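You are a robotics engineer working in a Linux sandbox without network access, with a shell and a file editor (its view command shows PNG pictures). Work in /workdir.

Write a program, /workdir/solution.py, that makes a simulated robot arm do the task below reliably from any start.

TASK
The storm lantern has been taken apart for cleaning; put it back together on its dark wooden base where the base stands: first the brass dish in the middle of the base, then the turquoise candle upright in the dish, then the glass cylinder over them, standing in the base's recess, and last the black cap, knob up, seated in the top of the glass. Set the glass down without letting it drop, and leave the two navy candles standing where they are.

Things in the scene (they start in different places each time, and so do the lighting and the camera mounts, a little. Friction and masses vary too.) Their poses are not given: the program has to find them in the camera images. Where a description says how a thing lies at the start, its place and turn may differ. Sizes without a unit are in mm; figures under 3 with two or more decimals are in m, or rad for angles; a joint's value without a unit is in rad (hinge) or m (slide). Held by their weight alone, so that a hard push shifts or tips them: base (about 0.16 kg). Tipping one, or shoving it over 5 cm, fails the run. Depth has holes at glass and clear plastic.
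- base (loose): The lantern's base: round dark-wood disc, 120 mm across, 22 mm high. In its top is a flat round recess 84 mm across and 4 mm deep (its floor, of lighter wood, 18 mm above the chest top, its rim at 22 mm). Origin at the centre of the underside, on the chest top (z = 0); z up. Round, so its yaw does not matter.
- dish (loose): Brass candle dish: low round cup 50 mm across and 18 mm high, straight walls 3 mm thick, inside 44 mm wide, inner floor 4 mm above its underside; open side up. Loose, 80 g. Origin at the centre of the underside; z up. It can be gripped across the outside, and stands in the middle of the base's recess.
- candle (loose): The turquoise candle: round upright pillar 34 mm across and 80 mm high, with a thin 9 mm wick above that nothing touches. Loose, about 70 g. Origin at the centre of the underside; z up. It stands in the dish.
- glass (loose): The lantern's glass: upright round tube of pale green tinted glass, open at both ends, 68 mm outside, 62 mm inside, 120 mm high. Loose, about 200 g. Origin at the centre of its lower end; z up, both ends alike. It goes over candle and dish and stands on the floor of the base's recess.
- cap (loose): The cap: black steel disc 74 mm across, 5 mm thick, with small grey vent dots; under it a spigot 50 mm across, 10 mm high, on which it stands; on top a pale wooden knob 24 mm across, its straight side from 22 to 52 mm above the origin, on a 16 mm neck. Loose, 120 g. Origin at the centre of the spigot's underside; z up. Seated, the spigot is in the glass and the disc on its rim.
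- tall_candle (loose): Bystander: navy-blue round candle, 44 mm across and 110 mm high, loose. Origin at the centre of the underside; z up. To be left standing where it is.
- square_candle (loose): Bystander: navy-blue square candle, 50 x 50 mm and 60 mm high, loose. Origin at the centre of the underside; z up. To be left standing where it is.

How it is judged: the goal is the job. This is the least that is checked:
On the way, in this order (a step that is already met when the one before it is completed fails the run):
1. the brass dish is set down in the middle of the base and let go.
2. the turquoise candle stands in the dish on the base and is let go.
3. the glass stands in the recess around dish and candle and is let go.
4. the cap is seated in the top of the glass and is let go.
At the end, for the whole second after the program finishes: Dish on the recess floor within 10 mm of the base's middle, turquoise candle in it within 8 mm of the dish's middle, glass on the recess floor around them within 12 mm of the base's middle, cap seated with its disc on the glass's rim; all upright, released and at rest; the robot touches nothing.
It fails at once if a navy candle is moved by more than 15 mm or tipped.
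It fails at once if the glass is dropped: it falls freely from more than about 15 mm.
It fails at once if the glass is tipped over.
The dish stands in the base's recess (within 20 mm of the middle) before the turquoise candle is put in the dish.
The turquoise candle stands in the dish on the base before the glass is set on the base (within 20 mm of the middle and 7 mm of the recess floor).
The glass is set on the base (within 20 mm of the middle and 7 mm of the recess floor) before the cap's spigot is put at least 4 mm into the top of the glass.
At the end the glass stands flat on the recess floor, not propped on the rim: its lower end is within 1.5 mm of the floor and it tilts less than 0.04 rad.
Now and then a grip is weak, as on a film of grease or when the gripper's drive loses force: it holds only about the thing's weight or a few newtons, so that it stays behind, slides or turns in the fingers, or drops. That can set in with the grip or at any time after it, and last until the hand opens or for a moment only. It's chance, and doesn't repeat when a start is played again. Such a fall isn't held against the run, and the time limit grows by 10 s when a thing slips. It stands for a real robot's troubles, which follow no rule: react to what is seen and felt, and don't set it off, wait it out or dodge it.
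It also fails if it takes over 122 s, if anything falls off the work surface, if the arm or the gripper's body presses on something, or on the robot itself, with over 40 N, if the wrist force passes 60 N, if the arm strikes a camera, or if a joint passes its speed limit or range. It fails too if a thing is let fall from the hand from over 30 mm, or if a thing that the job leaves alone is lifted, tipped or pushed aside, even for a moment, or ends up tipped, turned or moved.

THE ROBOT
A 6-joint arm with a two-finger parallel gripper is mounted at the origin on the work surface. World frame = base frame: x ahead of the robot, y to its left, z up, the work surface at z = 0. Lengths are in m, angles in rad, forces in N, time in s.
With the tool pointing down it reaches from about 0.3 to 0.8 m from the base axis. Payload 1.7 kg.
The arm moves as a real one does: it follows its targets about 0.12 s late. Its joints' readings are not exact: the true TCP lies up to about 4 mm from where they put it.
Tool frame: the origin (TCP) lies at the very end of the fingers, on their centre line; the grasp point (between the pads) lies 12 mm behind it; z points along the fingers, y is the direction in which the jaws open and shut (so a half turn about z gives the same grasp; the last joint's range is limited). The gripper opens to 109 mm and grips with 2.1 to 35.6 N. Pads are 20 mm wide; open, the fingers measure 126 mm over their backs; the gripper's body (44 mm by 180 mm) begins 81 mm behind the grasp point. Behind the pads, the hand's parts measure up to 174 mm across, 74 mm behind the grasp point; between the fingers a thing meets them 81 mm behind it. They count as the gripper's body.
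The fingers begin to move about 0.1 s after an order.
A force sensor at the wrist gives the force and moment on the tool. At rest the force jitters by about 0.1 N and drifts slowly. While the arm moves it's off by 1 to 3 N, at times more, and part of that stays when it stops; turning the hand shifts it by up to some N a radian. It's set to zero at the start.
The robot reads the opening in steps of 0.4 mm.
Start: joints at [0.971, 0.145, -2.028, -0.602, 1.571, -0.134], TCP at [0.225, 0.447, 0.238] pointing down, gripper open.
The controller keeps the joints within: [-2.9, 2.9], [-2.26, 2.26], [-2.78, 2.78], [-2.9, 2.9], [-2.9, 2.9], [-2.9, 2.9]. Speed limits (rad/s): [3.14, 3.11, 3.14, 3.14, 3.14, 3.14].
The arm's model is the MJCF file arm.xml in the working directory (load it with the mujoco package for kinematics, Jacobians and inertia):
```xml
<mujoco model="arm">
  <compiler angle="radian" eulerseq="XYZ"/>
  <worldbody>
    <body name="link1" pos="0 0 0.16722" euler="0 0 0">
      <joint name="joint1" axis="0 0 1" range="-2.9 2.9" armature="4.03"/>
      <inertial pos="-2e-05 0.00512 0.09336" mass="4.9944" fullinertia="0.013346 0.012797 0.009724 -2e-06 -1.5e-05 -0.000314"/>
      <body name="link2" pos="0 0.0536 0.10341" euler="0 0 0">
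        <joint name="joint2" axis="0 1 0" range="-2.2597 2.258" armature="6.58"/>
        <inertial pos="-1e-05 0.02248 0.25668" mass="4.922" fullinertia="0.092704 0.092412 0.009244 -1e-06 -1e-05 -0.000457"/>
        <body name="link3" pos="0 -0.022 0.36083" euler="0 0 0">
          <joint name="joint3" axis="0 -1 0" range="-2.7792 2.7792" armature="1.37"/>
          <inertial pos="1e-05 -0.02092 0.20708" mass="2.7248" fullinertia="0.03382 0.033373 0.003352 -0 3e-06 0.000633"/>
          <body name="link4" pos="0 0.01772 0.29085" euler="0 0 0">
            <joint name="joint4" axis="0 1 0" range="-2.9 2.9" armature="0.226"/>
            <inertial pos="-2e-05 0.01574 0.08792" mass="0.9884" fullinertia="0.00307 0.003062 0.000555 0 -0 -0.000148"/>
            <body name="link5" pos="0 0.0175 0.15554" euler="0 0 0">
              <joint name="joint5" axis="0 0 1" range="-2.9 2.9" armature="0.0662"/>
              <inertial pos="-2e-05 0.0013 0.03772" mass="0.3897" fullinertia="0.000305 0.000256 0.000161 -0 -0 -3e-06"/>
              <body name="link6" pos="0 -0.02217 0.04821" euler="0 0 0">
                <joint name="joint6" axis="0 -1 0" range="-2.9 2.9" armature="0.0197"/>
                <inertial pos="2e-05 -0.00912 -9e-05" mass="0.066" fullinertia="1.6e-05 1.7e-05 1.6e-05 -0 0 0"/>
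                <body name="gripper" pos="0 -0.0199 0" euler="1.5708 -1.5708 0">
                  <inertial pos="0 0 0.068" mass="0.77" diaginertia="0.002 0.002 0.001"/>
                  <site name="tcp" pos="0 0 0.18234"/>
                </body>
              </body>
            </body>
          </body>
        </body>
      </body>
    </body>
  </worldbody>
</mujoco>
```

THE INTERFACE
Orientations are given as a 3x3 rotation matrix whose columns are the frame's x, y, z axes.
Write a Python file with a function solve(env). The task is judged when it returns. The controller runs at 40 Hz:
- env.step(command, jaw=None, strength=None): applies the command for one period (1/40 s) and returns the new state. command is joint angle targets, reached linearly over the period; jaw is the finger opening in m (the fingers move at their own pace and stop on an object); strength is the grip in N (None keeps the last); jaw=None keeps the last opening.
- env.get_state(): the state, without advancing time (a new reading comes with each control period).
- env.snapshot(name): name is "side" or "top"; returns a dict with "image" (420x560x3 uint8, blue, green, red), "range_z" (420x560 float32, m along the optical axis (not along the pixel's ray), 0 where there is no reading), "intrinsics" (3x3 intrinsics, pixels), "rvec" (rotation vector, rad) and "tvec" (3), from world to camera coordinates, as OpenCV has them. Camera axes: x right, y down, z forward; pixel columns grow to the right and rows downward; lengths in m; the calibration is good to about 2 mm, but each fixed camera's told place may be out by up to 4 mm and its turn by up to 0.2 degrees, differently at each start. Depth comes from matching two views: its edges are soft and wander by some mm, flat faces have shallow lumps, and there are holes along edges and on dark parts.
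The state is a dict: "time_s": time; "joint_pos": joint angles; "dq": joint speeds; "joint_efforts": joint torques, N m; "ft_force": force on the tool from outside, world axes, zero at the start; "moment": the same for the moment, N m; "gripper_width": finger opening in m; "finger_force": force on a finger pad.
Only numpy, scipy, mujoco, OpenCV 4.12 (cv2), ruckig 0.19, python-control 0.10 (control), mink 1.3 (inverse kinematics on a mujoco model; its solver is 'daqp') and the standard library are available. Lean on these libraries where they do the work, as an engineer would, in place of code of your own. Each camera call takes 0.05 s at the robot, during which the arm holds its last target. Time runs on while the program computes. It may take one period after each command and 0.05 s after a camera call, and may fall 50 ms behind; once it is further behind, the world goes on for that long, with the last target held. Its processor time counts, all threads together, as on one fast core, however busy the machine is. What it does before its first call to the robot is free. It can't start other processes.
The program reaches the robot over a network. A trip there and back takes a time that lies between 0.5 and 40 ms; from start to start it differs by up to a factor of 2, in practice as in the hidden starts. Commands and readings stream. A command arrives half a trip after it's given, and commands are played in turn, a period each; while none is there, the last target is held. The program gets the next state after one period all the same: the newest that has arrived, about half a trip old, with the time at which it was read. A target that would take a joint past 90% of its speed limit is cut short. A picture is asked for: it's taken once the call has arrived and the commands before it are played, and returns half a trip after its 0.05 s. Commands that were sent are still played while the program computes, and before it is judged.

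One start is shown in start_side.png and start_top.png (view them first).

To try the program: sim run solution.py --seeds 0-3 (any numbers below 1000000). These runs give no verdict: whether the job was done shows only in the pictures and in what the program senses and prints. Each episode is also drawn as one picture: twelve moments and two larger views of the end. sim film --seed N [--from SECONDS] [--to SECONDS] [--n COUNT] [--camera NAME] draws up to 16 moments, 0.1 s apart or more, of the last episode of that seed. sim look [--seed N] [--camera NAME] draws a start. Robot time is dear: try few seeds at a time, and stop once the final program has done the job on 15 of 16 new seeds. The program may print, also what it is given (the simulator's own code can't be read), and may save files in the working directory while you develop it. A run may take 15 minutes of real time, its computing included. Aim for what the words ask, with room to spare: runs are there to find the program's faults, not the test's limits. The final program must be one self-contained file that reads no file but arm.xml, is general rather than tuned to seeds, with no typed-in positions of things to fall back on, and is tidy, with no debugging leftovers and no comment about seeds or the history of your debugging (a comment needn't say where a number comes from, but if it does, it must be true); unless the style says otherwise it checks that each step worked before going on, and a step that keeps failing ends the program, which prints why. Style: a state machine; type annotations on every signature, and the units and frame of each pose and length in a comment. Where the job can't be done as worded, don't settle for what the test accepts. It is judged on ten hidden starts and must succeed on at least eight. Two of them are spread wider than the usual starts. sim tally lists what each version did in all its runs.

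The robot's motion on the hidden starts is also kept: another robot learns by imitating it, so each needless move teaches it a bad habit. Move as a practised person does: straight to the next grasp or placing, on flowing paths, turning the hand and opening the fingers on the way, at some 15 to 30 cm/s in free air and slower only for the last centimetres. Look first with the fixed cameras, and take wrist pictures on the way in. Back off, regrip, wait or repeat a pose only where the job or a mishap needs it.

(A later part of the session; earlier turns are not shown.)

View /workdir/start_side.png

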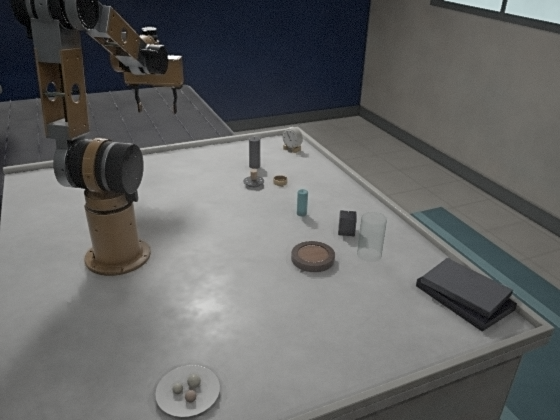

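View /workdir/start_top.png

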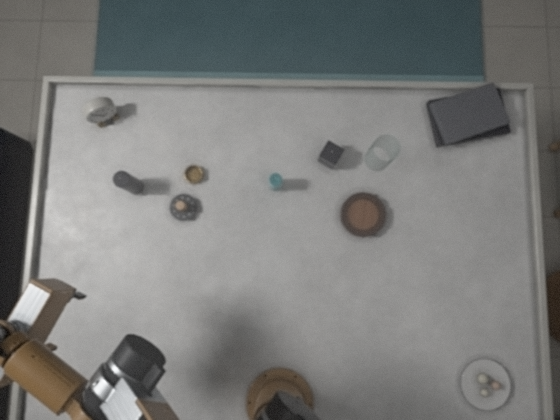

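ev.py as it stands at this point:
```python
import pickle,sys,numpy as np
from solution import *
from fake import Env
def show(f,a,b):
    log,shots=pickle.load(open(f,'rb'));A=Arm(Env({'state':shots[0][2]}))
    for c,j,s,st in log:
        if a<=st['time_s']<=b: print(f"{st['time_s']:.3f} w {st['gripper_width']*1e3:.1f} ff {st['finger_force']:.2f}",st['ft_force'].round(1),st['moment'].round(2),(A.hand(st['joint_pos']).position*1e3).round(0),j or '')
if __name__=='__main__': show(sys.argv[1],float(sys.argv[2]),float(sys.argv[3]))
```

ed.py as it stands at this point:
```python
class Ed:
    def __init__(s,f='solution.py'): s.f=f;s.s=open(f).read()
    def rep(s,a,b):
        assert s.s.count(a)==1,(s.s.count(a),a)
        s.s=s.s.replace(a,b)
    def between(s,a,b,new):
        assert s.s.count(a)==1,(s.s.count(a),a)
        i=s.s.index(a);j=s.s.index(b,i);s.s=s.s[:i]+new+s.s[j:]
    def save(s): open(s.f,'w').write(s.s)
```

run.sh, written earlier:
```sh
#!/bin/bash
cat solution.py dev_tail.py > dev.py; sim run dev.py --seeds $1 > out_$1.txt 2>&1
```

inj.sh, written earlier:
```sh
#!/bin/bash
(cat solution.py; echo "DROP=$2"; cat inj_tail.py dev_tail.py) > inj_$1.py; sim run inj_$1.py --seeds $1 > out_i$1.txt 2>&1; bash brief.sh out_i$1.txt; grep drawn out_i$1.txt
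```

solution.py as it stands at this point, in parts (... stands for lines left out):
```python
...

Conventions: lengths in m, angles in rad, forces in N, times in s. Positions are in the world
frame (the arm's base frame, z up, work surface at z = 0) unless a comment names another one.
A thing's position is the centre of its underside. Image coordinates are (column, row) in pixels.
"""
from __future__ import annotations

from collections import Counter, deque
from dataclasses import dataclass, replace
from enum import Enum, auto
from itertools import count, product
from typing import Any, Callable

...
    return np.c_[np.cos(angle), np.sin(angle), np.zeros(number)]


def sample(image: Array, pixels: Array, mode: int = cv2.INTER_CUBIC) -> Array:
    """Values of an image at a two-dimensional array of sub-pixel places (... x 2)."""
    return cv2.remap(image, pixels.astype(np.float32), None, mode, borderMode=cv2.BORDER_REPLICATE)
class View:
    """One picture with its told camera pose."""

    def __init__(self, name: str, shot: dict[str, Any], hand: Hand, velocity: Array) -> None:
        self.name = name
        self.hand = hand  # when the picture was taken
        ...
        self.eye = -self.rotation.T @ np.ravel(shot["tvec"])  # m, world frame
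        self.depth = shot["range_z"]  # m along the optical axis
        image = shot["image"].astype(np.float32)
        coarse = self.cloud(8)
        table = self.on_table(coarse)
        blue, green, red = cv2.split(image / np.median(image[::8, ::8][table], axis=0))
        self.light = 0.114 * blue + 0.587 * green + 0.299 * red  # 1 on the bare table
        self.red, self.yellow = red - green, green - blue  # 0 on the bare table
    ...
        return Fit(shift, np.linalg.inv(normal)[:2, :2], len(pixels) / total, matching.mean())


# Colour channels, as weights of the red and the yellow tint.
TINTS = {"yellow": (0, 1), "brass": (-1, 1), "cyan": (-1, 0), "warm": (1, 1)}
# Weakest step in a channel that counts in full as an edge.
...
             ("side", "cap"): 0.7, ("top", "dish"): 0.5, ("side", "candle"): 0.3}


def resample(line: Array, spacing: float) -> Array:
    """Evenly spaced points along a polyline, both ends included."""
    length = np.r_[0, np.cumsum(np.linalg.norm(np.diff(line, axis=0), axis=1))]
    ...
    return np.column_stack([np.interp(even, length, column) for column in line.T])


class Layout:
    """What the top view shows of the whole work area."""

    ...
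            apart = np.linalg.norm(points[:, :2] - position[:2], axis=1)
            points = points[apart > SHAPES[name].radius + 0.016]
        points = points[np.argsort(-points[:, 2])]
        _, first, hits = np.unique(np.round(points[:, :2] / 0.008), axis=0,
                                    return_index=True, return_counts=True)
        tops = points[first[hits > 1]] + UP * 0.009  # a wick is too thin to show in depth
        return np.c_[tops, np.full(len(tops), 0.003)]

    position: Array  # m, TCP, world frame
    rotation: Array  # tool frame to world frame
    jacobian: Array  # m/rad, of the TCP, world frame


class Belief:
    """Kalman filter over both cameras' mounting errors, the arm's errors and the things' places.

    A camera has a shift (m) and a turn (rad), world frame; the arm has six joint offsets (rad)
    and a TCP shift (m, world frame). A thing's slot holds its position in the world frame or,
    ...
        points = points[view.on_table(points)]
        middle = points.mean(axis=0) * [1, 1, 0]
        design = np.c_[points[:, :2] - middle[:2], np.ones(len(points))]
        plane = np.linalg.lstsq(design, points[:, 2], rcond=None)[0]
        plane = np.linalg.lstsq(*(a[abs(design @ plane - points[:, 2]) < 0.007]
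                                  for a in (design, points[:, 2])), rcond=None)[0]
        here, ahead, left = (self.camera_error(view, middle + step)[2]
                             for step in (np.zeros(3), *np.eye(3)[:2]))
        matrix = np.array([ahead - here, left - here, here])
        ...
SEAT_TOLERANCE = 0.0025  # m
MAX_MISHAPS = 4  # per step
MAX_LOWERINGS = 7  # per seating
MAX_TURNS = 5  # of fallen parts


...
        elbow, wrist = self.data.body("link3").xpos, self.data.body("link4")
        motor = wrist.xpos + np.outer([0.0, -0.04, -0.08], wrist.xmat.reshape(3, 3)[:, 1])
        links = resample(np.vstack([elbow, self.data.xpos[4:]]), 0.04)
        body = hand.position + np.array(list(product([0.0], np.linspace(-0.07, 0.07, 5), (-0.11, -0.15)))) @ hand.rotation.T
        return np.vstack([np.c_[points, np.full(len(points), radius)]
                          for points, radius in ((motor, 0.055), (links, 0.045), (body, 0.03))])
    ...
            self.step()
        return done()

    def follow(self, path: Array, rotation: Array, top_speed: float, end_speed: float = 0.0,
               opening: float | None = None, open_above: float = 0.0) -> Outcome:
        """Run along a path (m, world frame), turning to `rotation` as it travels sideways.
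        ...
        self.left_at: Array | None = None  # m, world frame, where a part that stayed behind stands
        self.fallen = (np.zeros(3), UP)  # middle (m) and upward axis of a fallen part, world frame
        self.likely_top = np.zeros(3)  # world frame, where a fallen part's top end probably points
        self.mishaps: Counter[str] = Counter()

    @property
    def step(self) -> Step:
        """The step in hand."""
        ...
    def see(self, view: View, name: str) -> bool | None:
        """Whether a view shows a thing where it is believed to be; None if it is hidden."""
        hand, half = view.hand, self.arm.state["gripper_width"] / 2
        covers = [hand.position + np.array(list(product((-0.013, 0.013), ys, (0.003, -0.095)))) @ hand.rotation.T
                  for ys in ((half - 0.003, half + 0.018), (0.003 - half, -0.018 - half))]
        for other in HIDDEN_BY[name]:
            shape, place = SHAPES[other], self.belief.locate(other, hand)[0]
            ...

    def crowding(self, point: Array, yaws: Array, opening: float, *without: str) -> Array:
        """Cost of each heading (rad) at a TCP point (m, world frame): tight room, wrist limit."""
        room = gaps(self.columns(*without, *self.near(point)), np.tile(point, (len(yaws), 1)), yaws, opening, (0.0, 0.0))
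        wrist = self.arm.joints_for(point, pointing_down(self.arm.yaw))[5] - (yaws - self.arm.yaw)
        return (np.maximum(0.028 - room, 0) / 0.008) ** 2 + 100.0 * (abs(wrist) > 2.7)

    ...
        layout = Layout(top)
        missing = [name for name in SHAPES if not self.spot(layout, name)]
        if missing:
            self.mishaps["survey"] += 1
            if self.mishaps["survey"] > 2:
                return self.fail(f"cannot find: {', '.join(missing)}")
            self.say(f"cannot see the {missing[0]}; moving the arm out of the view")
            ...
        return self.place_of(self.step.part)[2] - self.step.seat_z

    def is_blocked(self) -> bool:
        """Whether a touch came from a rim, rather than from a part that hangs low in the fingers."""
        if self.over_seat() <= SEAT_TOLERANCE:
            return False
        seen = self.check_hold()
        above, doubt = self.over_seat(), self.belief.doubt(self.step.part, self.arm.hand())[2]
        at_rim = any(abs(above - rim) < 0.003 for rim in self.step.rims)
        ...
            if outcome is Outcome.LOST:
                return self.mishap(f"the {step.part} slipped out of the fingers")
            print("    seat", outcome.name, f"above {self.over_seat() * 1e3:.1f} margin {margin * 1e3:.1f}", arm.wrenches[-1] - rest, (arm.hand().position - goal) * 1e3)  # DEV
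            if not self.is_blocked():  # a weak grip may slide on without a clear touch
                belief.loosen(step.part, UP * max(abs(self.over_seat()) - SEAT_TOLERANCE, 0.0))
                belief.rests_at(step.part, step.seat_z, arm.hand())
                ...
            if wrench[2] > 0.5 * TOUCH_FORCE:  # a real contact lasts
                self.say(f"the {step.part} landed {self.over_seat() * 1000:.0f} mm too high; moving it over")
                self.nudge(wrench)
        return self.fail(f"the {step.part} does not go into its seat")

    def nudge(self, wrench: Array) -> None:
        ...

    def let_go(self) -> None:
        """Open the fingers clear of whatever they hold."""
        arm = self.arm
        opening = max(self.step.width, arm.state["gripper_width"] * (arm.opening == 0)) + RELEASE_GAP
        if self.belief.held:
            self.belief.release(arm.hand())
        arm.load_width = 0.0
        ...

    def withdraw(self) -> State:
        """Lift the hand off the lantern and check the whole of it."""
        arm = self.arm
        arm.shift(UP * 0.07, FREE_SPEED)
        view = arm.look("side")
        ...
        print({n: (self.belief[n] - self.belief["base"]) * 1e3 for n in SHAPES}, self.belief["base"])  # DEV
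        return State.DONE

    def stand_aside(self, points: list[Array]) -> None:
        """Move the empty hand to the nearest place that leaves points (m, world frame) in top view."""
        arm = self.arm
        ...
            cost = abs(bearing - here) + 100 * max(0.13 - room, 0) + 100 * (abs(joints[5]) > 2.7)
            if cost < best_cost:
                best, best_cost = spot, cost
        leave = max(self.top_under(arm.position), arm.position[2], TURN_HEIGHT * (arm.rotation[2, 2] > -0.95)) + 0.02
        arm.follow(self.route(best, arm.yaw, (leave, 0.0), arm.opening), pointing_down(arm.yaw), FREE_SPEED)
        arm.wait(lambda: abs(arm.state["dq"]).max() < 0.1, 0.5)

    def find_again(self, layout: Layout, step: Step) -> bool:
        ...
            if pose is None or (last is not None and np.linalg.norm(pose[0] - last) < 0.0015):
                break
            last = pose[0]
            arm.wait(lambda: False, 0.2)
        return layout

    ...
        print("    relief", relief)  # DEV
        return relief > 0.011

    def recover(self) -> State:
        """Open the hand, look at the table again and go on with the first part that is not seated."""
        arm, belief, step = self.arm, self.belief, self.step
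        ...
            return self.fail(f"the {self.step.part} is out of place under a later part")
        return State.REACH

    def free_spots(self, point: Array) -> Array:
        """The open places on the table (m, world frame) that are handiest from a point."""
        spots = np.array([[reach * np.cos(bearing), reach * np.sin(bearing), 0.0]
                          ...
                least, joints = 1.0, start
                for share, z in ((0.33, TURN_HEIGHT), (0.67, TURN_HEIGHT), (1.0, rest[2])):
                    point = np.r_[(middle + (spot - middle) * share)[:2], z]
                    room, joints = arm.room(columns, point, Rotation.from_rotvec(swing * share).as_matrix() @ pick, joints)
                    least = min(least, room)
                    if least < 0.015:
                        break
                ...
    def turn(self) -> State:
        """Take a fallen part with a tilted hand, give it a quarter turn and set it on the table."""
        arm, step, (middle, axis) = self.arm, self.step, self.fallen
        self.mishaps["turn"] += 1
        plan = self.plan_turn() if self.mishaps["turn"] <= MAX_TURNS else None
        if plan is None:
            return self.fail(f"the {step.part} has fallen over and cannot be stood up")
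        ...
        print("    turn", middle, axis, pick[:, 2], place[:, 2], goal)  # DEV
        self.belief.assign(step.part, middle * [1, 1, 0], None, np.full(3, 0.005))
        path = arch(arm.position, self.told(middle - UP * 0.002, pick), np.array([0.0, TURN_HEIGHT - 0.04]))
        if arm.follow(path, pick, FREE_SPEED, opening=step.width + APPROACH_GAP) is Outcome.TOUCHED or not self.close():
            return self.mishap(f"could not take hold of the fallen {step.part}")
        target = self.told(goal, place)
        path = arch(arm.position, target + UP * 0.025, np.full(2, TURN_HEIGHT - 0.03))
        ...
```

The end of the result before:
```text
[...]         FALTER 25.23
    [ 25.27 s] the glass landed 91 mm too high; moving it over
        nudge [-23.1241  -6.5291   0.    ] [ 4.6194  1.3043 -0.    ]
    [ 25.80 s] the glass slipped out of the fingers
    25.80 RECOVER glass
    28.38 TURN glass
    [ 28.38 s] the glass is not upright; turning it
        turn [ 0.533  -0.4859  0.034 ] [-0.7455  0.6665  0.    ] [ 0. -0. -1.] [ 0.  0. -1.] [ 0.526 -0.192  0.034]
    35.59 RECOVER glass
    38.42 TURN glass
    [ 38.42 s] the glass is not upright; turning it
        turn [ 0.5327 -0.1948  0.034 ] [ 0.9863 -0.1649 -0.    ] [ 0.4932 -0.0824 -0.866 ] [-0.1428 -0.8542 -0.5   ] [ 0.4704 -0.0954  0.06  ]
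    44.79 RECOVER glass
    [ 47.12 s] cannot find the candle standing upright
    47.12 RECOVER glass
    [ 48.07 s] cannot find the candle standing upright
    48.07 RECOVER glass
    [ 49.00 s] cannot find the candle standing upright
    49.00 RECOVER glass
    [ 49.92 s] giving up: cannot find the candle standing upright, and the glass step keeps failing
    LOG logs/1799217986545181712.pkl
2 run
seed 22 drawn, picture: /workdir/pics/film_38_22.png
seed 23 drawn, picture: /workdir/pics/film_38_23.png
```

```bash
cd /workdir; sim film --seed 22 --from 22.9 --to 24.4 --n 16; sim film --seed 23 --from 24.9 --to 26.4 --n 16; grep -B3 -A12 "INJECT candle" out_i22-23.txt; python ev.py logs/1799217986545181712.pkl 25.0 25.9
```

```text
picture: /workdir/pics/part_0_22.png
picture: /workdir/pics/part_1_23.png
        sight side candle [-0.36  0.63] [0.24 0.45] 1.0 0.38
        hold [ 0.6146 -0.0403 46.6752] arm [-0.4458  0.2599 -0.4264] [ 0.0099 -0.0122 -0.0827]
    12.74 SEAT candle
    INJECT candle [ 0.5675 -0.3396  0.1001]
        FALTER 12.77
        seat TOUCHED above 20.6 margin 7.6 [-4.113   3.0861 17.5137  0.7057  0.9549  0.0036] [ 1.5326 -0.6556 20.5643]
        sight side candle hidden
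        hold [ 0.6146 -0.0403 46.6752] arm [-0.4493  0.2637 -0.4256] [ 0.0276 -0.0217  0.0001]
    13.18 RELEASE candle
        sight side candle [-0.4   0.11] [0.27 0.41] 1.0 0.46
    [ 13.43 s] the candle is set down, 2.7 mm from the middle of the dish
    13.43 REACH glass
        yaws [-26.6876 -26.6876] 0.0
        sight top candle [-0.52 -0.16] [0.26 0.24] 0.98 1.0
    16.60 GRIP glass
        grip 0.06783 24.995619740512733 [0.8332 0.0774 1.4755]
--
        sight side candle [-0.    0.67] [0.26 0.42] 1.0 0.43
        hold [-0.3468 -0.0247 46.2855] arm [-0.1825  0.4082 -0.2724] [ 0.0006 -0.0007 -0.0943]
    15.39 SEAT candle
    INJECT candle [ 0.4099 -0.3957  0.1016]
        FALTER 15.52
        seat TOUCHED above 27.0 margin 5.7 [ 0.2705 -0.1591  0.7666 -0.0024 -0.0303  0.004 ] [ 1.2675 -0.1275 27.011 ]
        sight side candle [-1.36  8.28] [0.27 0.57] 1.0 0.45
        sight side candle [-1.39  8.92] [0.26 0.54] 1.0 0.45
        hold [ 0.6073 -0.0606 72.0908] arm [-0.8238  0.4237 -0.6004] [-0.0058  0.0014 -0.0446]
    15.67 RELEASE candle
        sight side candle [ 0.08 -0.43] [0.23 0.41] 0.96 0.52
    [ 15.94 s] the candle is set down, 1.2 mm from the middle of the dish
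    15.94 REACH glass
        yaws [-26.6884 -26.6884] 0.0
        sight top candle [-0.12 -0.18] [0.29 0.2 ] 1.0 1.0
    20.10 GRIP glass
25.000 w 67.4 ff 25.00 [ 0.1  0.4 -2.5] [-0.    0.01 -0.  ] [ 410. -392.  202.] 0.07200000000000001
25.025 w 67.4 ff 25.00 [ 0.2  0.5 -3. ] [ 0.03  0.01 -0.01] [ 410. -393.  201.] 
25.050 w 67.4 ff 25.00 [ 0.1  0.5 -2.3] [ 0.01  0.01 -0.  ] [ 411. -393.  200.] 
25.075 w 67.4 ff 25.00 [-0.1 -0.  -1.9] [0.01 0.01 0.  ] [ 411. -393.  199.] 
25.100 w 68.6 ff 0.00 [-0.5  0.1  0.3] [-0.    0.01 -0.  ] [ 411. -394.  199.] 
25.125 w 69.8 ff 0.00 [-0.4  0.2  1.1] [-0.01 -0.   -0.01] [ 411. -395.  198.] 
25.150 w 70.6 ff 0.00 [-0.2 -0.5  0.7] [-0.04 -0.03 -0.  ] [ 411. -395.  196.] 
25.225 w 71.8 ff 0.00 [ 0.3 -0.2  0.7] [-0.03 -0.02 -0.01] [ 410. -395.  193.] 
25.250 w 71.8 ff 0.00 [ 0.4 -0.5 -0.9] [-0.02 -0.   -0.  ] [ 410. -394.  193.] 
25.275 w 71.8 ff 0.00 [ 0.4 -0.1 -0. ] [ 0.  0. -0.] [ 409. -394.  193.] 
25.300 w 71.8 ff 0.00 [ 0.   0.2 -0.6] [0.01 0.01 0.  ] [ 409. -394.  193.] 
25.325 w 71.0 ff 0.00 [ 0.2  0.2 -0.3] [0.   0.01 0.  ] [ 409. -394.  194.] 
25.350 w 68.6 ff 0.00 [-0.3  0.4 -0.2] [0.   0.01 0.  ] [ 409. -394.  194.] 
25.375 w 65.4 ff 0.00 [ 0.1  0.5 -0.3] [-0.01  0.01 -0.01] [ 409. -394.  195.] 
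25.400 w 62.2 ff 0.00 [-0.3  0.   0. ] [-0.01  0.02 -0.  ] [ 409. -394.  195.] 
25.425 w 58.7 ff 0.00 [-0.5  0.4 -0.1] [-0.01 -0.   -0.01] [ 409. -394.  196.] 
25.450 w 55.1 ff 0.00 [-0.3  0.3 -0.2] [-0.01 -0.   -0.  ] [ 409. -394.  197.] 
25.475 w 51.1 ff 0.00 [-0.2  0.4  0. ] [-0.01  0.   -0.01] [ 409. -394.  198.] 
25.500 w 47.5 ff 0.00 [-0.1  0.1  0. ] [-0.    0.01 -0.01] [ 409. -394.  199.] 
25.525 w 43.5 ff 0.00 [-0.2 -0.1 -0.3] [-0.01 -0.01 -0.  ] [ 409. -394.  200.] 
25.550 w 39.5 ff 0.00 [-0.3  0.  -0. ] [-0.01 -0.01 -0.01] [ 409. -395.  201.] 
25.575 w 35.5 ff 0.00 [-0.4  0.3 -0.3] [-0.01 -0.   -0.  ] [ 409. -395.  202.] 
25.600 w 31.5 ff 0.00 [-0.3  0.4 -0.3] [-0.02 -0.01 -0.01] [ 409. -395.  203.] 
25.625 w 27.9 ff 0.00 [-0.3  0.  -0.7] [-0.   -0.01 -0.  ] [ 409. -395.  203.] 
25.650 w 23.9 ff 0.00 [-0.   0.2  0. ] [-0.01 -0.01 -0.01] [ 409. -395.  204.] 
25.675 w 19.9 ff 0.00 [0.2 0.1 0. ] [-0.01 -0.01 -0.  ] [ 409. -395.  204.] 
25.700 w 16.0 ff 0.00 [-0.3  0.4  0.2] [0. 0. 0.] [ 409. -395.  204.] 
25.725 w 12.0 ff 0.00 [-0.2  0.4 -0.1] [-0.01 -0.   -0.01] [ 409. -395.  204.] 
25.750 w 8.0 ff 0.00 [-0.4  0.3 -0.1] [-0.  0. -0.] [ 409. -395.  205.] 
25.775 w 4.8 ff 0.00 [-0.5  0.2 -0.2] [ 0. -0. -0.] [ 409. -395.  205.] 
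25.800 w 2.8 ff 0.00 [-0.5  0.2 -0.1] [-0.    0.   -0.01] [ 408. -396.  205.] 
25.825 w 1.6 ff 0.00 [-0.4  0.   0. ] [-0.  0. -0.] [ 408. -396.  205.] 0.08600000000000001
25.850 w 1.2 ff 0.00 [-0.5  0.4  0. ] [-0.01  0.01 -0.  ] [ 408. -396.  205.] 
25.875 w 0.4 ff 0.00 [-0.5  0.2 -0.3] [-0.01  0.01 -0.01] [ 408. -396.  205.] 
25.900 w 0.4 ff 0.00 [-0.1  0.2 -0.2] [-0.02 -0.   -0.01] [ 408. -396.  205.]
```

View /workdir/pics/part_0_22.png

View /workdir/pics/part_1_23.png

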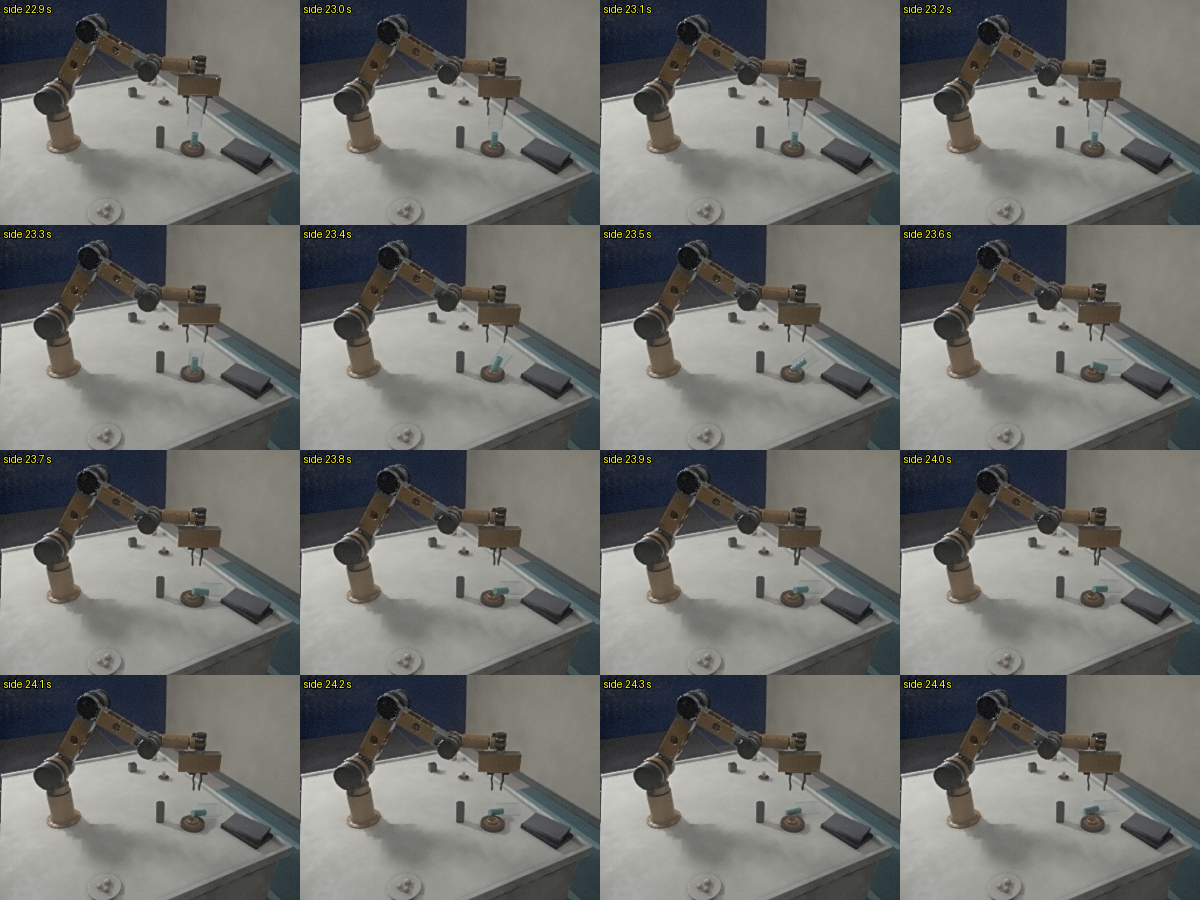

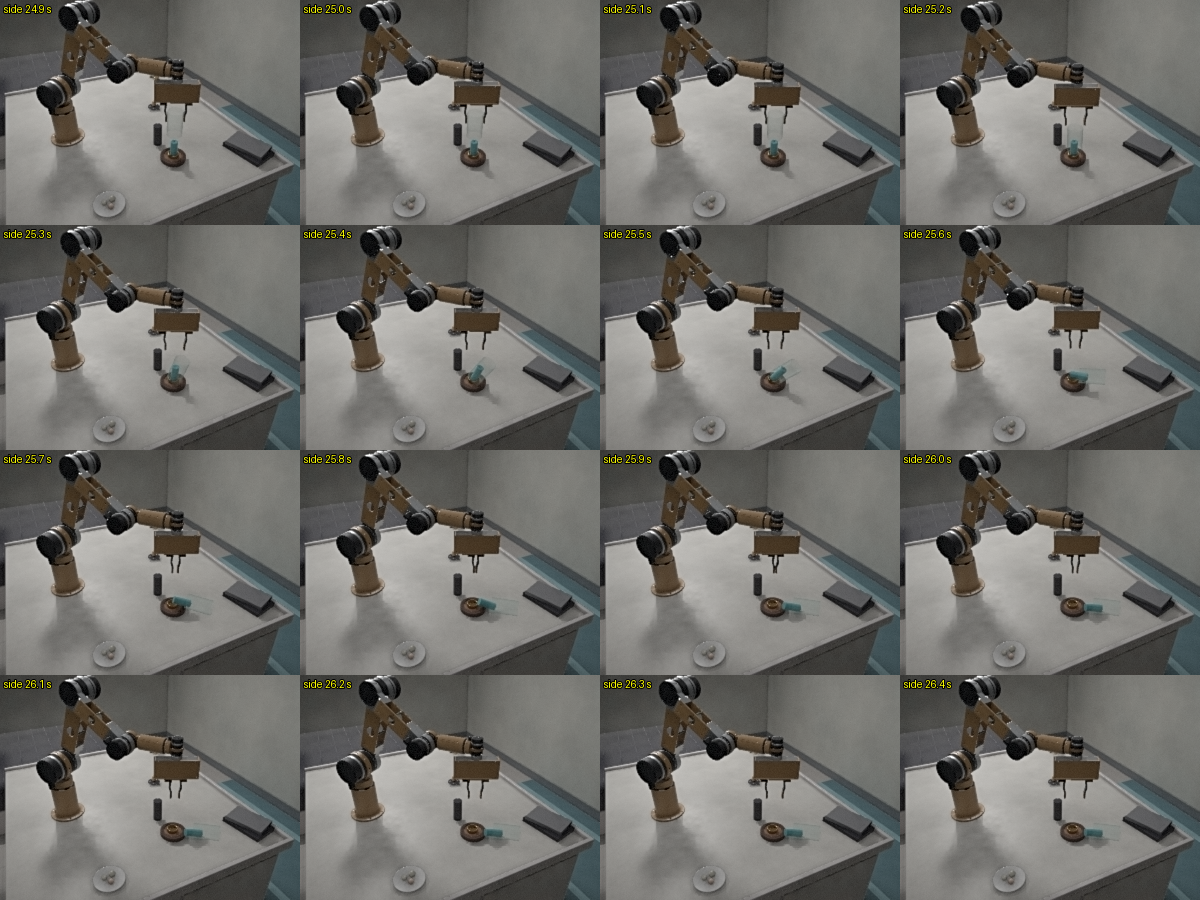

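```bash
cd /workdir; python - <<'E'
from ed import Ed
e=Ed()
e.between('''            if not self.is_blocked():  # a weak''','''        return self.fail(f"the {step.part} does not go into''','''            if self.over_seat() > SEAT_TOLERANCE:
                arm.pause(0.07)
                wrench = np.mean(list(arm.wrenches)[-3:], axis=0) - rest
                if wrench[2] < 0.5 * TOUCH_FORCE:  # a real contact lasts
                    continue
                if self.is_blocked():
                    self.say(f"the {step.part} landed {self.over_seat() * 1000:.0f} mm too high; moving it over")
                    self.nudge(wrench)
                    continue
            slide = max(abs(self.over_seat()) - SEAT_TOLERANCE, 0.0)  # m, unseen, in the fingers
            belief.loosen(step.part, UP * slide)
            belief.rests_at(step.part, step.seat_z, arm.hand())
            return State.RELEASE
''')
e.rep('''        if self.over_seat() <= SEAT_TOLERANCE:
            return False
        seen = self.check_hold()''','''        seen = self.check_hold()''')
e.rep('"""Whether a touch came from a rim, rather than from a part that hangs low in the fingers."""','"""Whether an early touch came from a rim, not from a part that hangs low in the fingers."""')
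e.rep("arm.wait(lambda: False, 0.2)","arm.pause(0.2)")
e.rep('''    def follow(self''','''    def pause(self, duration: float) -> None:
        """Hold still for `duration` (s)."""
        self.wait(lambda: False, duration)

    def settle(self) -> None:
        """Hold still until the joints have nearly stopped."""
        self.wait(lambda: abs(self.state["dq"]).max() < 0.1, 0.4)

    def follow(self''')
e.rep('''arm.wait(lambda: abs(arm.state["dq"]).max() < 0.1, 0.5)''','arm.settle()')
e.between('    def recover(self)','    def free_spots','''    def stayed_behind(self) -> bool:
        """Whether the side view shows a part that slipped at once still standing where it was."""
        last, self.left_at = self.left_at, None
        if last is None:
            return False
        self.belief.assign(self.step.part, last, None, np.array([0.003, 0.003, 0.0002]))
        self.arm.settle()
        return bool(self.see(self.arm.look("side"), self.step.part))

    def note_fallen(self, layout: Layout) -> bool:
        """Whether the candle or the glass lies on its side; if so, its step is taken up."""
        for index in sorted(range(len(STEPS)), key=lambda index: index != self.index):
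            pose = layout.lying(STEPS[index].part) if STEPS[index].part in CAN_LIE else None
            if pose is not None:
                middle, axis = pose
                error = self.belief.camera_error(layout.view, middle) @ self.belief.mean
                self.fallen = (middle - error * [1, 1, 0], axis if axis @ self.likely_top >= 0 else -axis)
                self.index = index
                return True
        return False

    def recover(self) -> State:
        """Open the hand, look at the table again and go on with the first part that is not seated."""
        belief, step, done = self.belief, self.step, STEPS[:self.index]
        self.let_go()
        if self.stayed_behind():
            return State.REACH
        self.stand_aside([belief[step.part] * [1, 1, 0], belief["base"]])
        layout = self.settled_layout()
        top, side = layout.view, self.arm.look("side")
        belief.jolt(["base"] + [other.part for other in done], 0.006)
        for other in STEPS:
            belief.jolt([other.part], 0.0007 if other in done else 0.003)
        for view in (top, side):
            self.see(view, "base")
        if self.note_fallen(layout):
            return State.TURN
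        for other in reversed(STEPS):
            if other.part == "dish" and self.is_seated(STEPS[1], SEAT_TOLERANCE):
                continue  # the candle hides it and keeps it in place
            moved = other is step or self.see(top, other.part) is False
            if moved and not self.find_again(layout, other):
                return self.mishap(f"cannot find the {other.part} standing upright")
            self.see(side, other.part)
        if step.part == "candle" and self.turns["candle"] and not self.wick_is_up():
            self.fallen = (belief["candle"] + UP * SHAPES["candle"].band[1] / 2, -UP)
            return State.TURN
        seated = [self.is_seated(other, SEAT_TOLERANCE if other in done else 0.0) for other in STEPS]
        if all(seated):
            self.say("the lantern is assembled")
            return State.DONE
        self.index = seated.index(False)
        if any(seated[self.index:]):
            return self.fail(f"the {self.step.part} is out of place under a later part")
        return State.REACH

''')
e.rep('''        self.mishaps["turn"] += 1
        plan = self.plan_turn() if self.mishaps["turn"] <= MAX_TURNS else None''','''        self.turns[step.part] += 1
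        plan = self.plan_turn() if self.turns[step.part] <= MAX_TURNS else None''')
e.rep("        self.mishaps: Counter[str] = Counter()\n","        self.mishaps: Counter[str] = Counter()\n        self.turns: Counter[str] = Counter()\n")
e.rep("# of fallen parts","# per fallen part")
# tidy: constants first
i=e.s.index("# Colour channels, as weights");j=e.s.index("def resample(");blk=e.s[i:j];e.s=e.s[:i]+e.s[j:]
i=e.s.index("def resample(");j=e.s.index("class Layout:");rs=e.s[i:j];e.s=e.s[:i]+e.s[j:]
e.rep("def ring(",blk+"def ring(");e.rep("def sample(",rs+"def sample(")
e.rep("        coarse = self.cloud(8)\n        table = self.on_table(coarse)\n","        table = self.on_table(self.cloud(8))\n")
e.rep('''        plane = np.linalg.lstsq(design, points[:, 2], rcond=None)[0]
        plane = np.linalg.lstsq(*(a[abs(design @ plane - points[:, 2]) < 0.007]
                                  for a in (design, points[:, 2])), rcond=None)[0]
''','''        plane = np.linalg.lstsq(design, points[:, 2], rcond=None)[0]
        flat = abs(design @ plane - points[:, 2]) < 0.007
        plane = np.linalg.lstsq(design[flat], points[flat, 2], rcond=None)[0]
''')
e.rep('''        _, first, hits = np.unique(np.round(points[:, :2] / 0.008), axis=0,
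                                    return_index=True, return_counts=True)''','''        cells = np.round(points[:, :2] / 0.008)
        _, first, hits = np.unique(cells, axis=0, return_index=True, return_counts=True)''')
e.rep('''    def __init__(self, name: str, shot''','''    def __init__(self, name: str, shot''')
e.rep('''        covers = [hand.position + np.array(list(product((-0.013, 0.013), ys, (0.003, -0.095)))) @ hand.rotation.T
                  for ys in ((half - 0.003, half + 0.018), (0.003 - half, -0.018 - half))]''','''        covers = [hand.grid((-0.013, 0.013), (side * (half - 0.003), side * (half + 0.018)), (0.003, -0.095))
                  for side in (1, -1)]  # the fingers''')
e.rep("body = hand.position + np.array(list(product([0.0], np.linspace(-0.07, 0.07, 5), (-0.11, -0.15)))) @ hand.rotation.T","body = hand.grid((0.0,), (-0.07, -0.035, 0.0, 0.035, 0.07), (-0.11, -0.15))")
e.rep('''    jacobian: Array  # m/rad, of the TCP, world frame
''','''    jacobian: Array  # m/rad, of the TCP, world frame

    def grid(self, *coordinates: tuple[float, ...]) -> Array:
        """World-frame points (m) for all combinations of tool-frame x, y and z values (m)."""
        return self.position + np.array(list(product(*coordinates))) @ self.rotation.T
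''')
e.rep('''        room = gaps(self.columns(*without, *self.near(point)), np.tile(point, (len(yaws), 1)), yaws, opening, (0.0, 0.0))
''','''        columns = self.columns(*without, *self.near(point))
        room = gaps(columns, np.tile(point, (len(yaws), 1)), yaws, opening, (0.0, 0.0))
''')
e.rep('''        arm = self.arm
        eye = self.top_eye
        lines = np.vstack([resample(np.array([point, eye]), 0.03) for point in points])''','''        arm = self.arm
        lines = np.vstack([resample(np.array([point, self.top_eye]), 0.03) for point in points])''')
e.rep('''        leave = max(self.top_under(arm.position), arm.position[2], TURN_HEIGHT * (arm.rotation[2, 2] > -0.95)) + 0.02
''','''        tilted = arm.rotation[2, 2] > -0.95
        leave = max(self.top_under(arm.position), arm.position[2], TURN_HEIGHT if tilted else 0.0) + 0.02
''')
e.rep('''        opening = max(self.step.width, arm.state["gripper_width"] * (arm.opening == 0)) + RELEASE_GAP
''','''        shut_on = arm.state["gripper_width"] if arm.opening == 0 else 0.0  # m
        opening = max(self.step.width, shut_on) + RELEASE_GAP
''')
e.rep('''                    room, joints = arm.room(columns, point, Rotation.from_rotvec(swing * share).as_matrix() @ pick, joints)
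''','''                    rotation = Rotation.from_rotvec(swing * share).as_matrix() @ pick
                    room, joints = arm.room(columns, point, rotation, joints)
''')
e.rep('''        if arm.follow(path, pick, FREE_SPEED, opening=step.width + APPROACH_GAP) is Outcome.TOUCHED or not self.close():
''','''        outcome = arm.follow(path, pick, FREE_SPEED, opening=step.width + APPROACH_GAP)
        if outcome is Outcome.TOUCHED or not self.close():
''')
e.rep('''A thing's position is the centre of its underside. Image coordinates are (column, row) in pixels.
''','''A thing's position is the centre of its underside. Image coordinates are (column, row) in pixels.

    SURVEY -> REACH -> GRIP -> CARRY -> SEAT -> RELEASE -> (REACH for the next part) -> WITHDRAW
    a failed check -> RECOVER -> REACH, or TURN -> RECOVER for a part that has fallen over

The parts' outlines are fitted in the two fixed cameras' pictures. One Kalman filter holds their
places together with the cameras' and the arm's errors, and every picture and touch refines it.
''')
e.rep('''    def stand_aside(''','''    # -- recovery

    def stand_aside(''')
e.rep('''        self.mishaps["survey"] += 1
            if''','''        self.mishaps["survey"] += 1
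            if''') if False else None
e.save()
E
cp solution.py src.py; sed -i 's/cat solution.py/cat src.py/' run.sh inj.sh; ./inj.sh 22 "{};OFF={};LATE={'dish':0.05,'cap':0.1}"; grep -v "# DEV" src.py > solution.py; awk 'length>112{print FILENAME": "FNR": "length}' solution.py; sed -n '/^def arch/,/^class State/p' solution.py
```

```text
seed 22: ran (32.37 s, 0.1 s of it while the program computed)
  peaks : {'wrist_N': 15.55, 'joint_speed': 0.28}
        FALTER 4.46
    [  4.86 s] the dish slipped out of the fingers
    4.86 RECOVER dish
    INJECT dish [ 0.5666 -0.3386  0.0459]
        FALTER 7.89
        seat TOUCHED above 8.9 margin 6.1 [-4.7114  3.7107 21.4018  0.9028  1.165   0.0009] [ 1.3385 -0.5347  8.8656]
    [  8.52 s] the dish is set down, 2.0 mm from the middle of the base
        seat TOUCHED above -0.3 margin 5.6 [-2.0001  1.2818  9.0069  0.3265  0.4948 -0.0114] [ 0.4739 -0.3548 -0.3302]
    [ 14.50 s] the candle is set down, 1.2 mm from the middle of the dish
        seat TOUCHED above 0.2 margin 5.3 [-0.6273  0.7674  7.0601  0.2161  0.3895 -0.0192] [ 0.4067 -0.3231  0.2268]
    [ 23.28 s] the glass is set down, 0.3 mm from the middle of the dish
    INJECT cap [ 0.5676 -0.3403  0.1802]
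        FALTER 29.69
        seat TOUCHED above 13.5 margin 5.7 [-1.6743  1.3772 12.4431  0.3606  0.4918 -0.0071] [ 1.4945 -0.7808 13.4628]
    [ 30.30 s] the cap is set down, 2.5 mm from the middle of the glass
    [ 31.07 s] the lantern is assembled
    {'base': ([0., 0., 0.]), 'dish': ([ 2.1976, -1.027 , 18.1152]), 'candle': ([ 2.6863, -1.5755, 21.7889]), 'glass': ([ 2.1566, -0.4547, 17.9632]), 'cap': ([  4.4265,  -0.934 , 128.1848])} [ 0.565 -0.34   0.   ]
    LOG logs/1799218242367432792.pkl
1 run
seed 22 drawn, picture: /workdir/pics/film_39_22.png
solution.py: 332: 113
solution.py: 934: 114
solution.py: 1101: 115
solution.py: 1110: 113
solution.py: 1289: 117
def arch(start: Array, goal: Array, heights: Array) -> Array:
    """Path (n x 3, m, world frame): straight up, over on rounded corners, straight down.

    Its two ends are vertical below the two `heights` (m).
    """
    feet = np.array([np.r_[end[:2], max(end[2], z)] for end, z in zip((start, goal), heights)])
    distance = np.linalg.norm(goal[:2] - start[:2])
    rise = np.full(2, min(0.04, 0.5 * distance))
    rise[feet[:, 2].argmax()] *= 0.75
    if heights[0] < start[2] - 0.03:  # already in free air
        rise[0] = 0.0
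    tops = feet + np.outer(rise, UP)
    span = tops[1] - tops[0]
    cut = span * min(0.5, 0.13 / max(np.linalg.norm(span), 1e-6))
    t = np.linspace(0, 1, 24)[:, None]
    corners = [(1 - t) ** 2 * a + 2 * t * (1 - t) * b + t ** 2 * c
               for a, b, c in ((feet[0], tops[0], tops[0] + cut), (tops[1] - cut, tops[1], feet[1]))]
    path = resample(np.vstack([start, *corners, goal]), 0.002)
    reach = np.hypot(path[:, 0], path[:, 1])
    nearest = reach.argmin()
    shortfall = min(INNER_REACH, reach[0], reach[-1]) - reach[nearest]
    if shortfall > 0.002:  # bow away from the arm's own column
        bow = np.sin(np.pi * progress(path))
        path[:, :2] += np.outer(bow, path[nearest, :2] / reach[nearest]) * shortfall * 1.1
    return path


def gaps(columns: Array, points: Array, yaws: Array, opening: float, load: tuple[float, float]) -> Array:
    """Least gap (m) between the columns and the hand at each TCP pose (m, rad, world frame).

    Columns are rows of x, y, top and radius (m, world frame). `load` is the radius of a carried
    thing and how far it hangs below the TCP (m).
    """
    offset = columns[None, :, :3] - points[:, None]
    cos, sin = np.cos(yaws)[:, None], np.sin(yaws)[:, None]
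    along = abs(offset[..., 0] * cos + offset[..., 1] * sin)
    across = abs(offset[..., 1] * cos - offset[..., 0] * sin)

    def box(length: float, width: float, bottom: float, rounding: float = 0.0) -> Array:
        """Gap to an upright box of these half sizes whose bottom is that far above the TCP (m)."""
        aside = np.hypot(np.maximum(along - length, 0), np.maximum(across - width, 0))
        return np.maximum(aside - rounding - columns[:, 3], bottom - offset[..., 2])

    parts = (box(opening / 2 + 0.009, 0.010, 0.0), box(opening / 2 + 0.016, 0.012, 0.03),
             box(0.090, 0.022, 0.086), box(0.0, 0.0, -load[1], load[0]))
    return np.min(parts, axis=(0, 2), initial=1.0)


def pace(path: Array, turned: Array, top_speed: float, end_speed: float) -> Array:
    """Fractional indices into a path (m), one per control period, within the limits of speed.

    `turned` is the hand's angle (rad) along the path; the speeds are in m/s.
    """
    step = np.maximum(np.linalg.norm(np.diff(path, axis=0), axis=1), 1e-7)
    length = np.r_[0, np.cumsum(step)]
    heading = np.gradient(path, length, axis=0)
    bend = uniform_filter1d(np.linalg.norm(np.gradient(heading, length, axis=0), axis=1), 5)
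    speed = np.minimum(top_speed, np.sqrt(CORNERING / np.maximum(bend, 1e-6)))
    speed = np.minimum(speed, TURN_RATE / np.maximum(abs(np.gradient(turned, length)), 1e-6))
    speed = np.where(length > length[-1] - 0.012, np.minimum(speed, NEAR_SPEED), speed)
    speed[0], speed[-1] = 0.0, end_speed
    for i in range(1, len(speed)):
        speed[i] = min(speed[i], np.sqrt(speed[i - 1] ** 2 + 2 * ACCELERATION * step[i - 1]))
    for i in range(len(speed) - 2, -1, -1):
        speed[i] = min(speed[i], np.sqrt(speed[i + 1] ** 2 + 2 * ACCELERATION * step[i]))
    times = np.r_[0, np.cumsum(2 * step / (speed[1:] + speed[:-1]))]
    ticks = np.arange(-1, np.ceil(times[-1] / DT) + (1 if end_speed else 3)) * DT
    return uniform_filter1d(np.interp(ticks, times, np.arange(len(path))), 5, mode="nearest")


class Outcome(Enum):
    """How a move ended."""

    ARRIVED = auto()
    TOUCHED = auto()  # the hand or its load met something
    LOST = auto()  # the load is no longer between the fingers


class Arm:
    """The robot: kinematics, the command stream and the latest readings."""

    def __init__(self, env: Any) -> None:
        self.env = env
        self.model = mujoco.MjModel.from_xml_path("arm.xml")
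        self.data = mujoco.MjData(self.model)
        self.solver = mink.Configuration(self.model)
        self.task = mink.FrameTask("tcp", "site", position_cost=1.0, orientation_cost=0.3)
        self.state = env.get_state()
        self.command = np.array(self.state["joint_pos"])  # rad
        hand = self.hand()
        self.position, self.rotation = hand.position, hand.rotation  # commanded; m, world frame
        self.opening = float(self.state["gripper_width"])  # m, commanded
        self.load_width = 0.0  # m, of the thing between the fingers; 0 if there is none
        self.strength = 0.0  # N, commanded
        self.faltered = False  # whether the grip has been felt to weaken since this was last cleared
        self.lost_at = hand.position  # m, world frame, where the TCP was when it last lost a load
        self.wrenches: deque[Array] = deque(maxlen=12)  # recent force (N) and moment (N m), world axes
        self.record()

    @property
    def yaw(self) -> float:
        """Commanded heading of the jaws (rad, world frame)."""
        return float(np.arctan2(self.rotation[1, 1], self.rotation[0, 1]))

    @property
    def lost(self) -> bool:
        """Whether the fingers have shut further than their load allows."""
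        return self.state["gripper_width"] < self.load_width - 0.005

    def record(self) -> None:
        """Keep the wrist sensor's latest reading."""
        self.wrenches.append(np.r_[self.state["ft_force"], self.state["moment"]])

    def hand(self, joints: Array | None = None) -> Hand:
        """The tool's pose at the given joint angles (rad), by default those last read."""
        self.data.qpos[:] = self.state["joint_pos"] if joints is None else joints
        mujoco.mj_kinematics(self.model, self.data)
        mujoco.mj_comPos(self.model, self.data)
        site = self.data.site("tcp")
        jacobian = np.zeros((3, 6))
        mujoco.mj_jacSite(self.model, self.data, jacobian, None, site.id)
        return Hand(site.xpos.copy(), site.xmat.reshape(3, 3).copy(), jacobian)

    def spheres(self, joints: Array) -> Array:
        """Balls (rows of x, y, z, radius; m, world frame) around the arm, from the elbow on."""
        hand = self.hand(joints)
        elbow, wrist = self.data.body("link3").xpos, self.data.body("link4")
        motor = wrist.xpos + np.outer([0.0, -0.04, -0.08], wrist.xmat.reshape(3, 3)[:, 1])
        links = resample(np.vstack([elbow, self.data.xpos[4:]]), 0.04)
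        body = hand.grid((0.0,), (-0.07, -0.035, 0.0, 0.035, 0.07), (-0.11, -0.15))
        return np.vstack([np.c_[points, np.full(len(points), radius)]
                          for points, radius in ((motor, 0.055), (links, 0.045), (body, 0.03))])

    def joints_for(self, position: Array, rotation: Array, near: Array | None = None) -> Array:
        """Joint angles (rad) for a TCP pose (m, world frame), by default near the last command."""
        guess = np.array(self.command if near is None else near)
        old = self.hand(guess).position
        guess[[0, 5]] += np.arctan2(position[1], position[0]) - np.arctan2(old[1], old[0])
        self.solver.update(guess)
        self.task.set_target(mink.SE3.from_rotation_and_translation(mink.SO3.from_matrix(rotation), position))
        for _ in range(20):
            change = mink.solve_ik(self.solver, [self.task], 1.0, "daqp", damping=1e-6, limits=[])
            self.solver.integrate_inplace(change / max(1.0, abs(change).max() / 0.4), 1.0)
            if abs(change).max() < 5e-3:
                break
        return self.solver.q

    def room(self, columns: Array, position: Array, rotation: Array, near: Array) -> tuple[float, Array]:
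        """The arm's least gap (m) to table and columns at a TCP pose (m, world frame), and its joints.

        The gap is minus infinity for a pose that is out of reach from the joint angles `near` (rad).
        """
        joints = self.joints_for(position, rotation, near)
        missed = np.linalg.norm(self.hand(joints).position - position) > 0.001
        if missed or (abs(joints) > self.model.jnt_range[:, 1] - 0.02).any() or joints[2] > -0.25:
            return -np.inf, joints
        balls, columns = self.spheres(joints), np.vstack([columns, OWN_COLUMN])
        apart = np.hypot(np.maximum(cdist(balls[:, :2], columns[:, :2]) - columns[:, 3], 0),
                         np.maximum(balls[:, 2:3] - columns[:, 2], 0))
        return float((np.minimum(apart.min(axis=1), balls[:, 2]) - balls[:, 3]).min()), joints

    def step(self, position: Array | None = None, rotation: Array | None = None,
             opening: float | None = None, strength: float | None = None) -> None:
        """One control period towards a TCP pose (m, world frame); None keeps the last value."""
        if position is not None:
            rotation = self.rotation if rotation is None else rotation
            self.command = self.joints_for(position, rotation)
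            self.position, self.rotation = position, rotation
        if opening is not None:
            self.opening = opening
        if strength is not None:
            self.strength = strength
        squeeze = MAX_STRENGTH if self.load_width and self.faltered else strength
        self.state = self.env.step(self.command, jaw=opening, strength=squeeze)
        self.record()
        if self.load_width and self.state["finger_force"] < 0.8 * self.strength:
            self.faltered = True

    def wait(self, done: Callable[[], bool], timeout: float) -> bool:
        """Hold still until a condition is met or `timeout` (s) has passed."""
        deadline = self.state["time_s"] + timeout
        while not done() and self.state["time_s"] < deadline:
            self.step()
        return done()

    def pause(self, duration: float) -> None:
        """Hold still for `duration` (s)."""
        self.wait(lambda: False, duration)

    def settle(self) -> None:
        """Hold still until the joints have nearly stopped."""
        self.wait(lambda: abs(self.state["dq"]).max() < 0.1, 0.4)

    def follow(self, path: Array, rotation: Array, top_speed: float, end_speed: float = 0.0,
               opening: float | None = None, open_above: float = 0.0) -> Outcome:
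        """Run along a path (m, world frame), turning to `rotation` as it travels sideways.

        The jaws go to `opening` (m) once the TCP has been above `open_above` (m).
        """
        first = self.rotation
        turn = Rotation.from_matrix(rotation @ first.T).as_rotvec()
        share = ease(progress(path))
        indices = pace(path, share * np.linalg.norm(turn), top_speed, end_speed)
        table = np.c_[path, share].T
        outcome, clock, rate = Outcome.ARRIVED, 0.0, 1.0
        while clock < len(indices) and rate > 0:
            index = np.interp(clock, np.arange(len(indices)), indices)
            *point, turned = (np.interp(index, np.arange(len(path)), row) for row in table)
            self.step(np.array(point), Rotation.from_rotvec(turn * turned).as_matrix() @ first,
                      opening if self.hand().position[2] > open_above else None)
            if np.linalg.norm(self.wrenches[-1][:3]) > BUMP_FORCE and clock > 12:
                self.step(self.hand().position)
                return Outcome.TOUCHED
            if self.lost and outcome is not Outcome.LOST:
                outcome, self.lost_at = Outcome.LOST, self.hand().position
            if outcome is Outcome.LOST:
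                rate -= 0.125  # brake along the path
            clock += rate
        return outcome

    def shift(self, offset: Array, speed: float) -> None:
        """Move the TCP in a straight line by `offset` (m, world frame) at up to `speed` (m/s)."""
        self.follow(resample(np.array([self.position, self.position + offset]), 0.001), self.rotation, speed)

    def feel_down(self, goal: Array, slow_z: float, touch_z: float) -> tuple[Outcome, Array]:
        """Lower the TCP towards `goal` (m, world frame) until the load meets something.

        The speed drops at the heights `slow_z` and `touch_z` (m). Also returns the wrist's
        force (N) and moment (N m), world axes, from just before the end.
        """
        start, speed = self.position, ENTRY_SPEED
        for tick in count(1):
            z = self.position[2]
            limit = min(np.sqrt(floor ** 2 + ACCELERATION * max(z - level, 0))
                        for floor, level in ((ENTRY_SPEED, slow_z), (TOUCH_SPEED, touch_z)))
            speed = min(limit, ENTRY_SPEED if self.faltered else LOWER_SPEED, speed + ACCELERATION * DT)
            across = start[:2] + (goal - start)[:2] * ease(tick / 7)
            self.step(np.r_[across, max(z - speed * DT, goal[2])])
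            rest = np.median(list(self.wrenches)[:-3], axis=0)
            here = self.hand().position
            if self.lost:
                return Outcome.LOST, rest
            if self.wrenches[-1][2] - rest[2] > TOUCH_FORCE + 15 * speed:
                self.step(np.r_[across, here[2]])
                return Outcome.TOUCHED, rest
            if z <= goal[2]:
                return Outcome.ARRIVED, rest

    def look(self, camera: str) -> View:
        """Take a picture, with the hand's pose at that moment."""
        shot = self.env.snapshot(camera)
        before, self.state = self.state, self.env.get_state()
        span = max(self.state["time_s"] - before["time_s"], 1e-3)
        share = np.clip(1 - 0.05 / span, 0, 1)  # it is taken 0.05 s before the call returns
        hand = self.hand(before["joint_pos"] * (1 - share) + self.state["joint_pos"] * share)
        return View(camera, shot, hand, hand.jacobian @ before["dq"])


# ------------------------------------------------------------------------------ state machine

class State(Enum):
```

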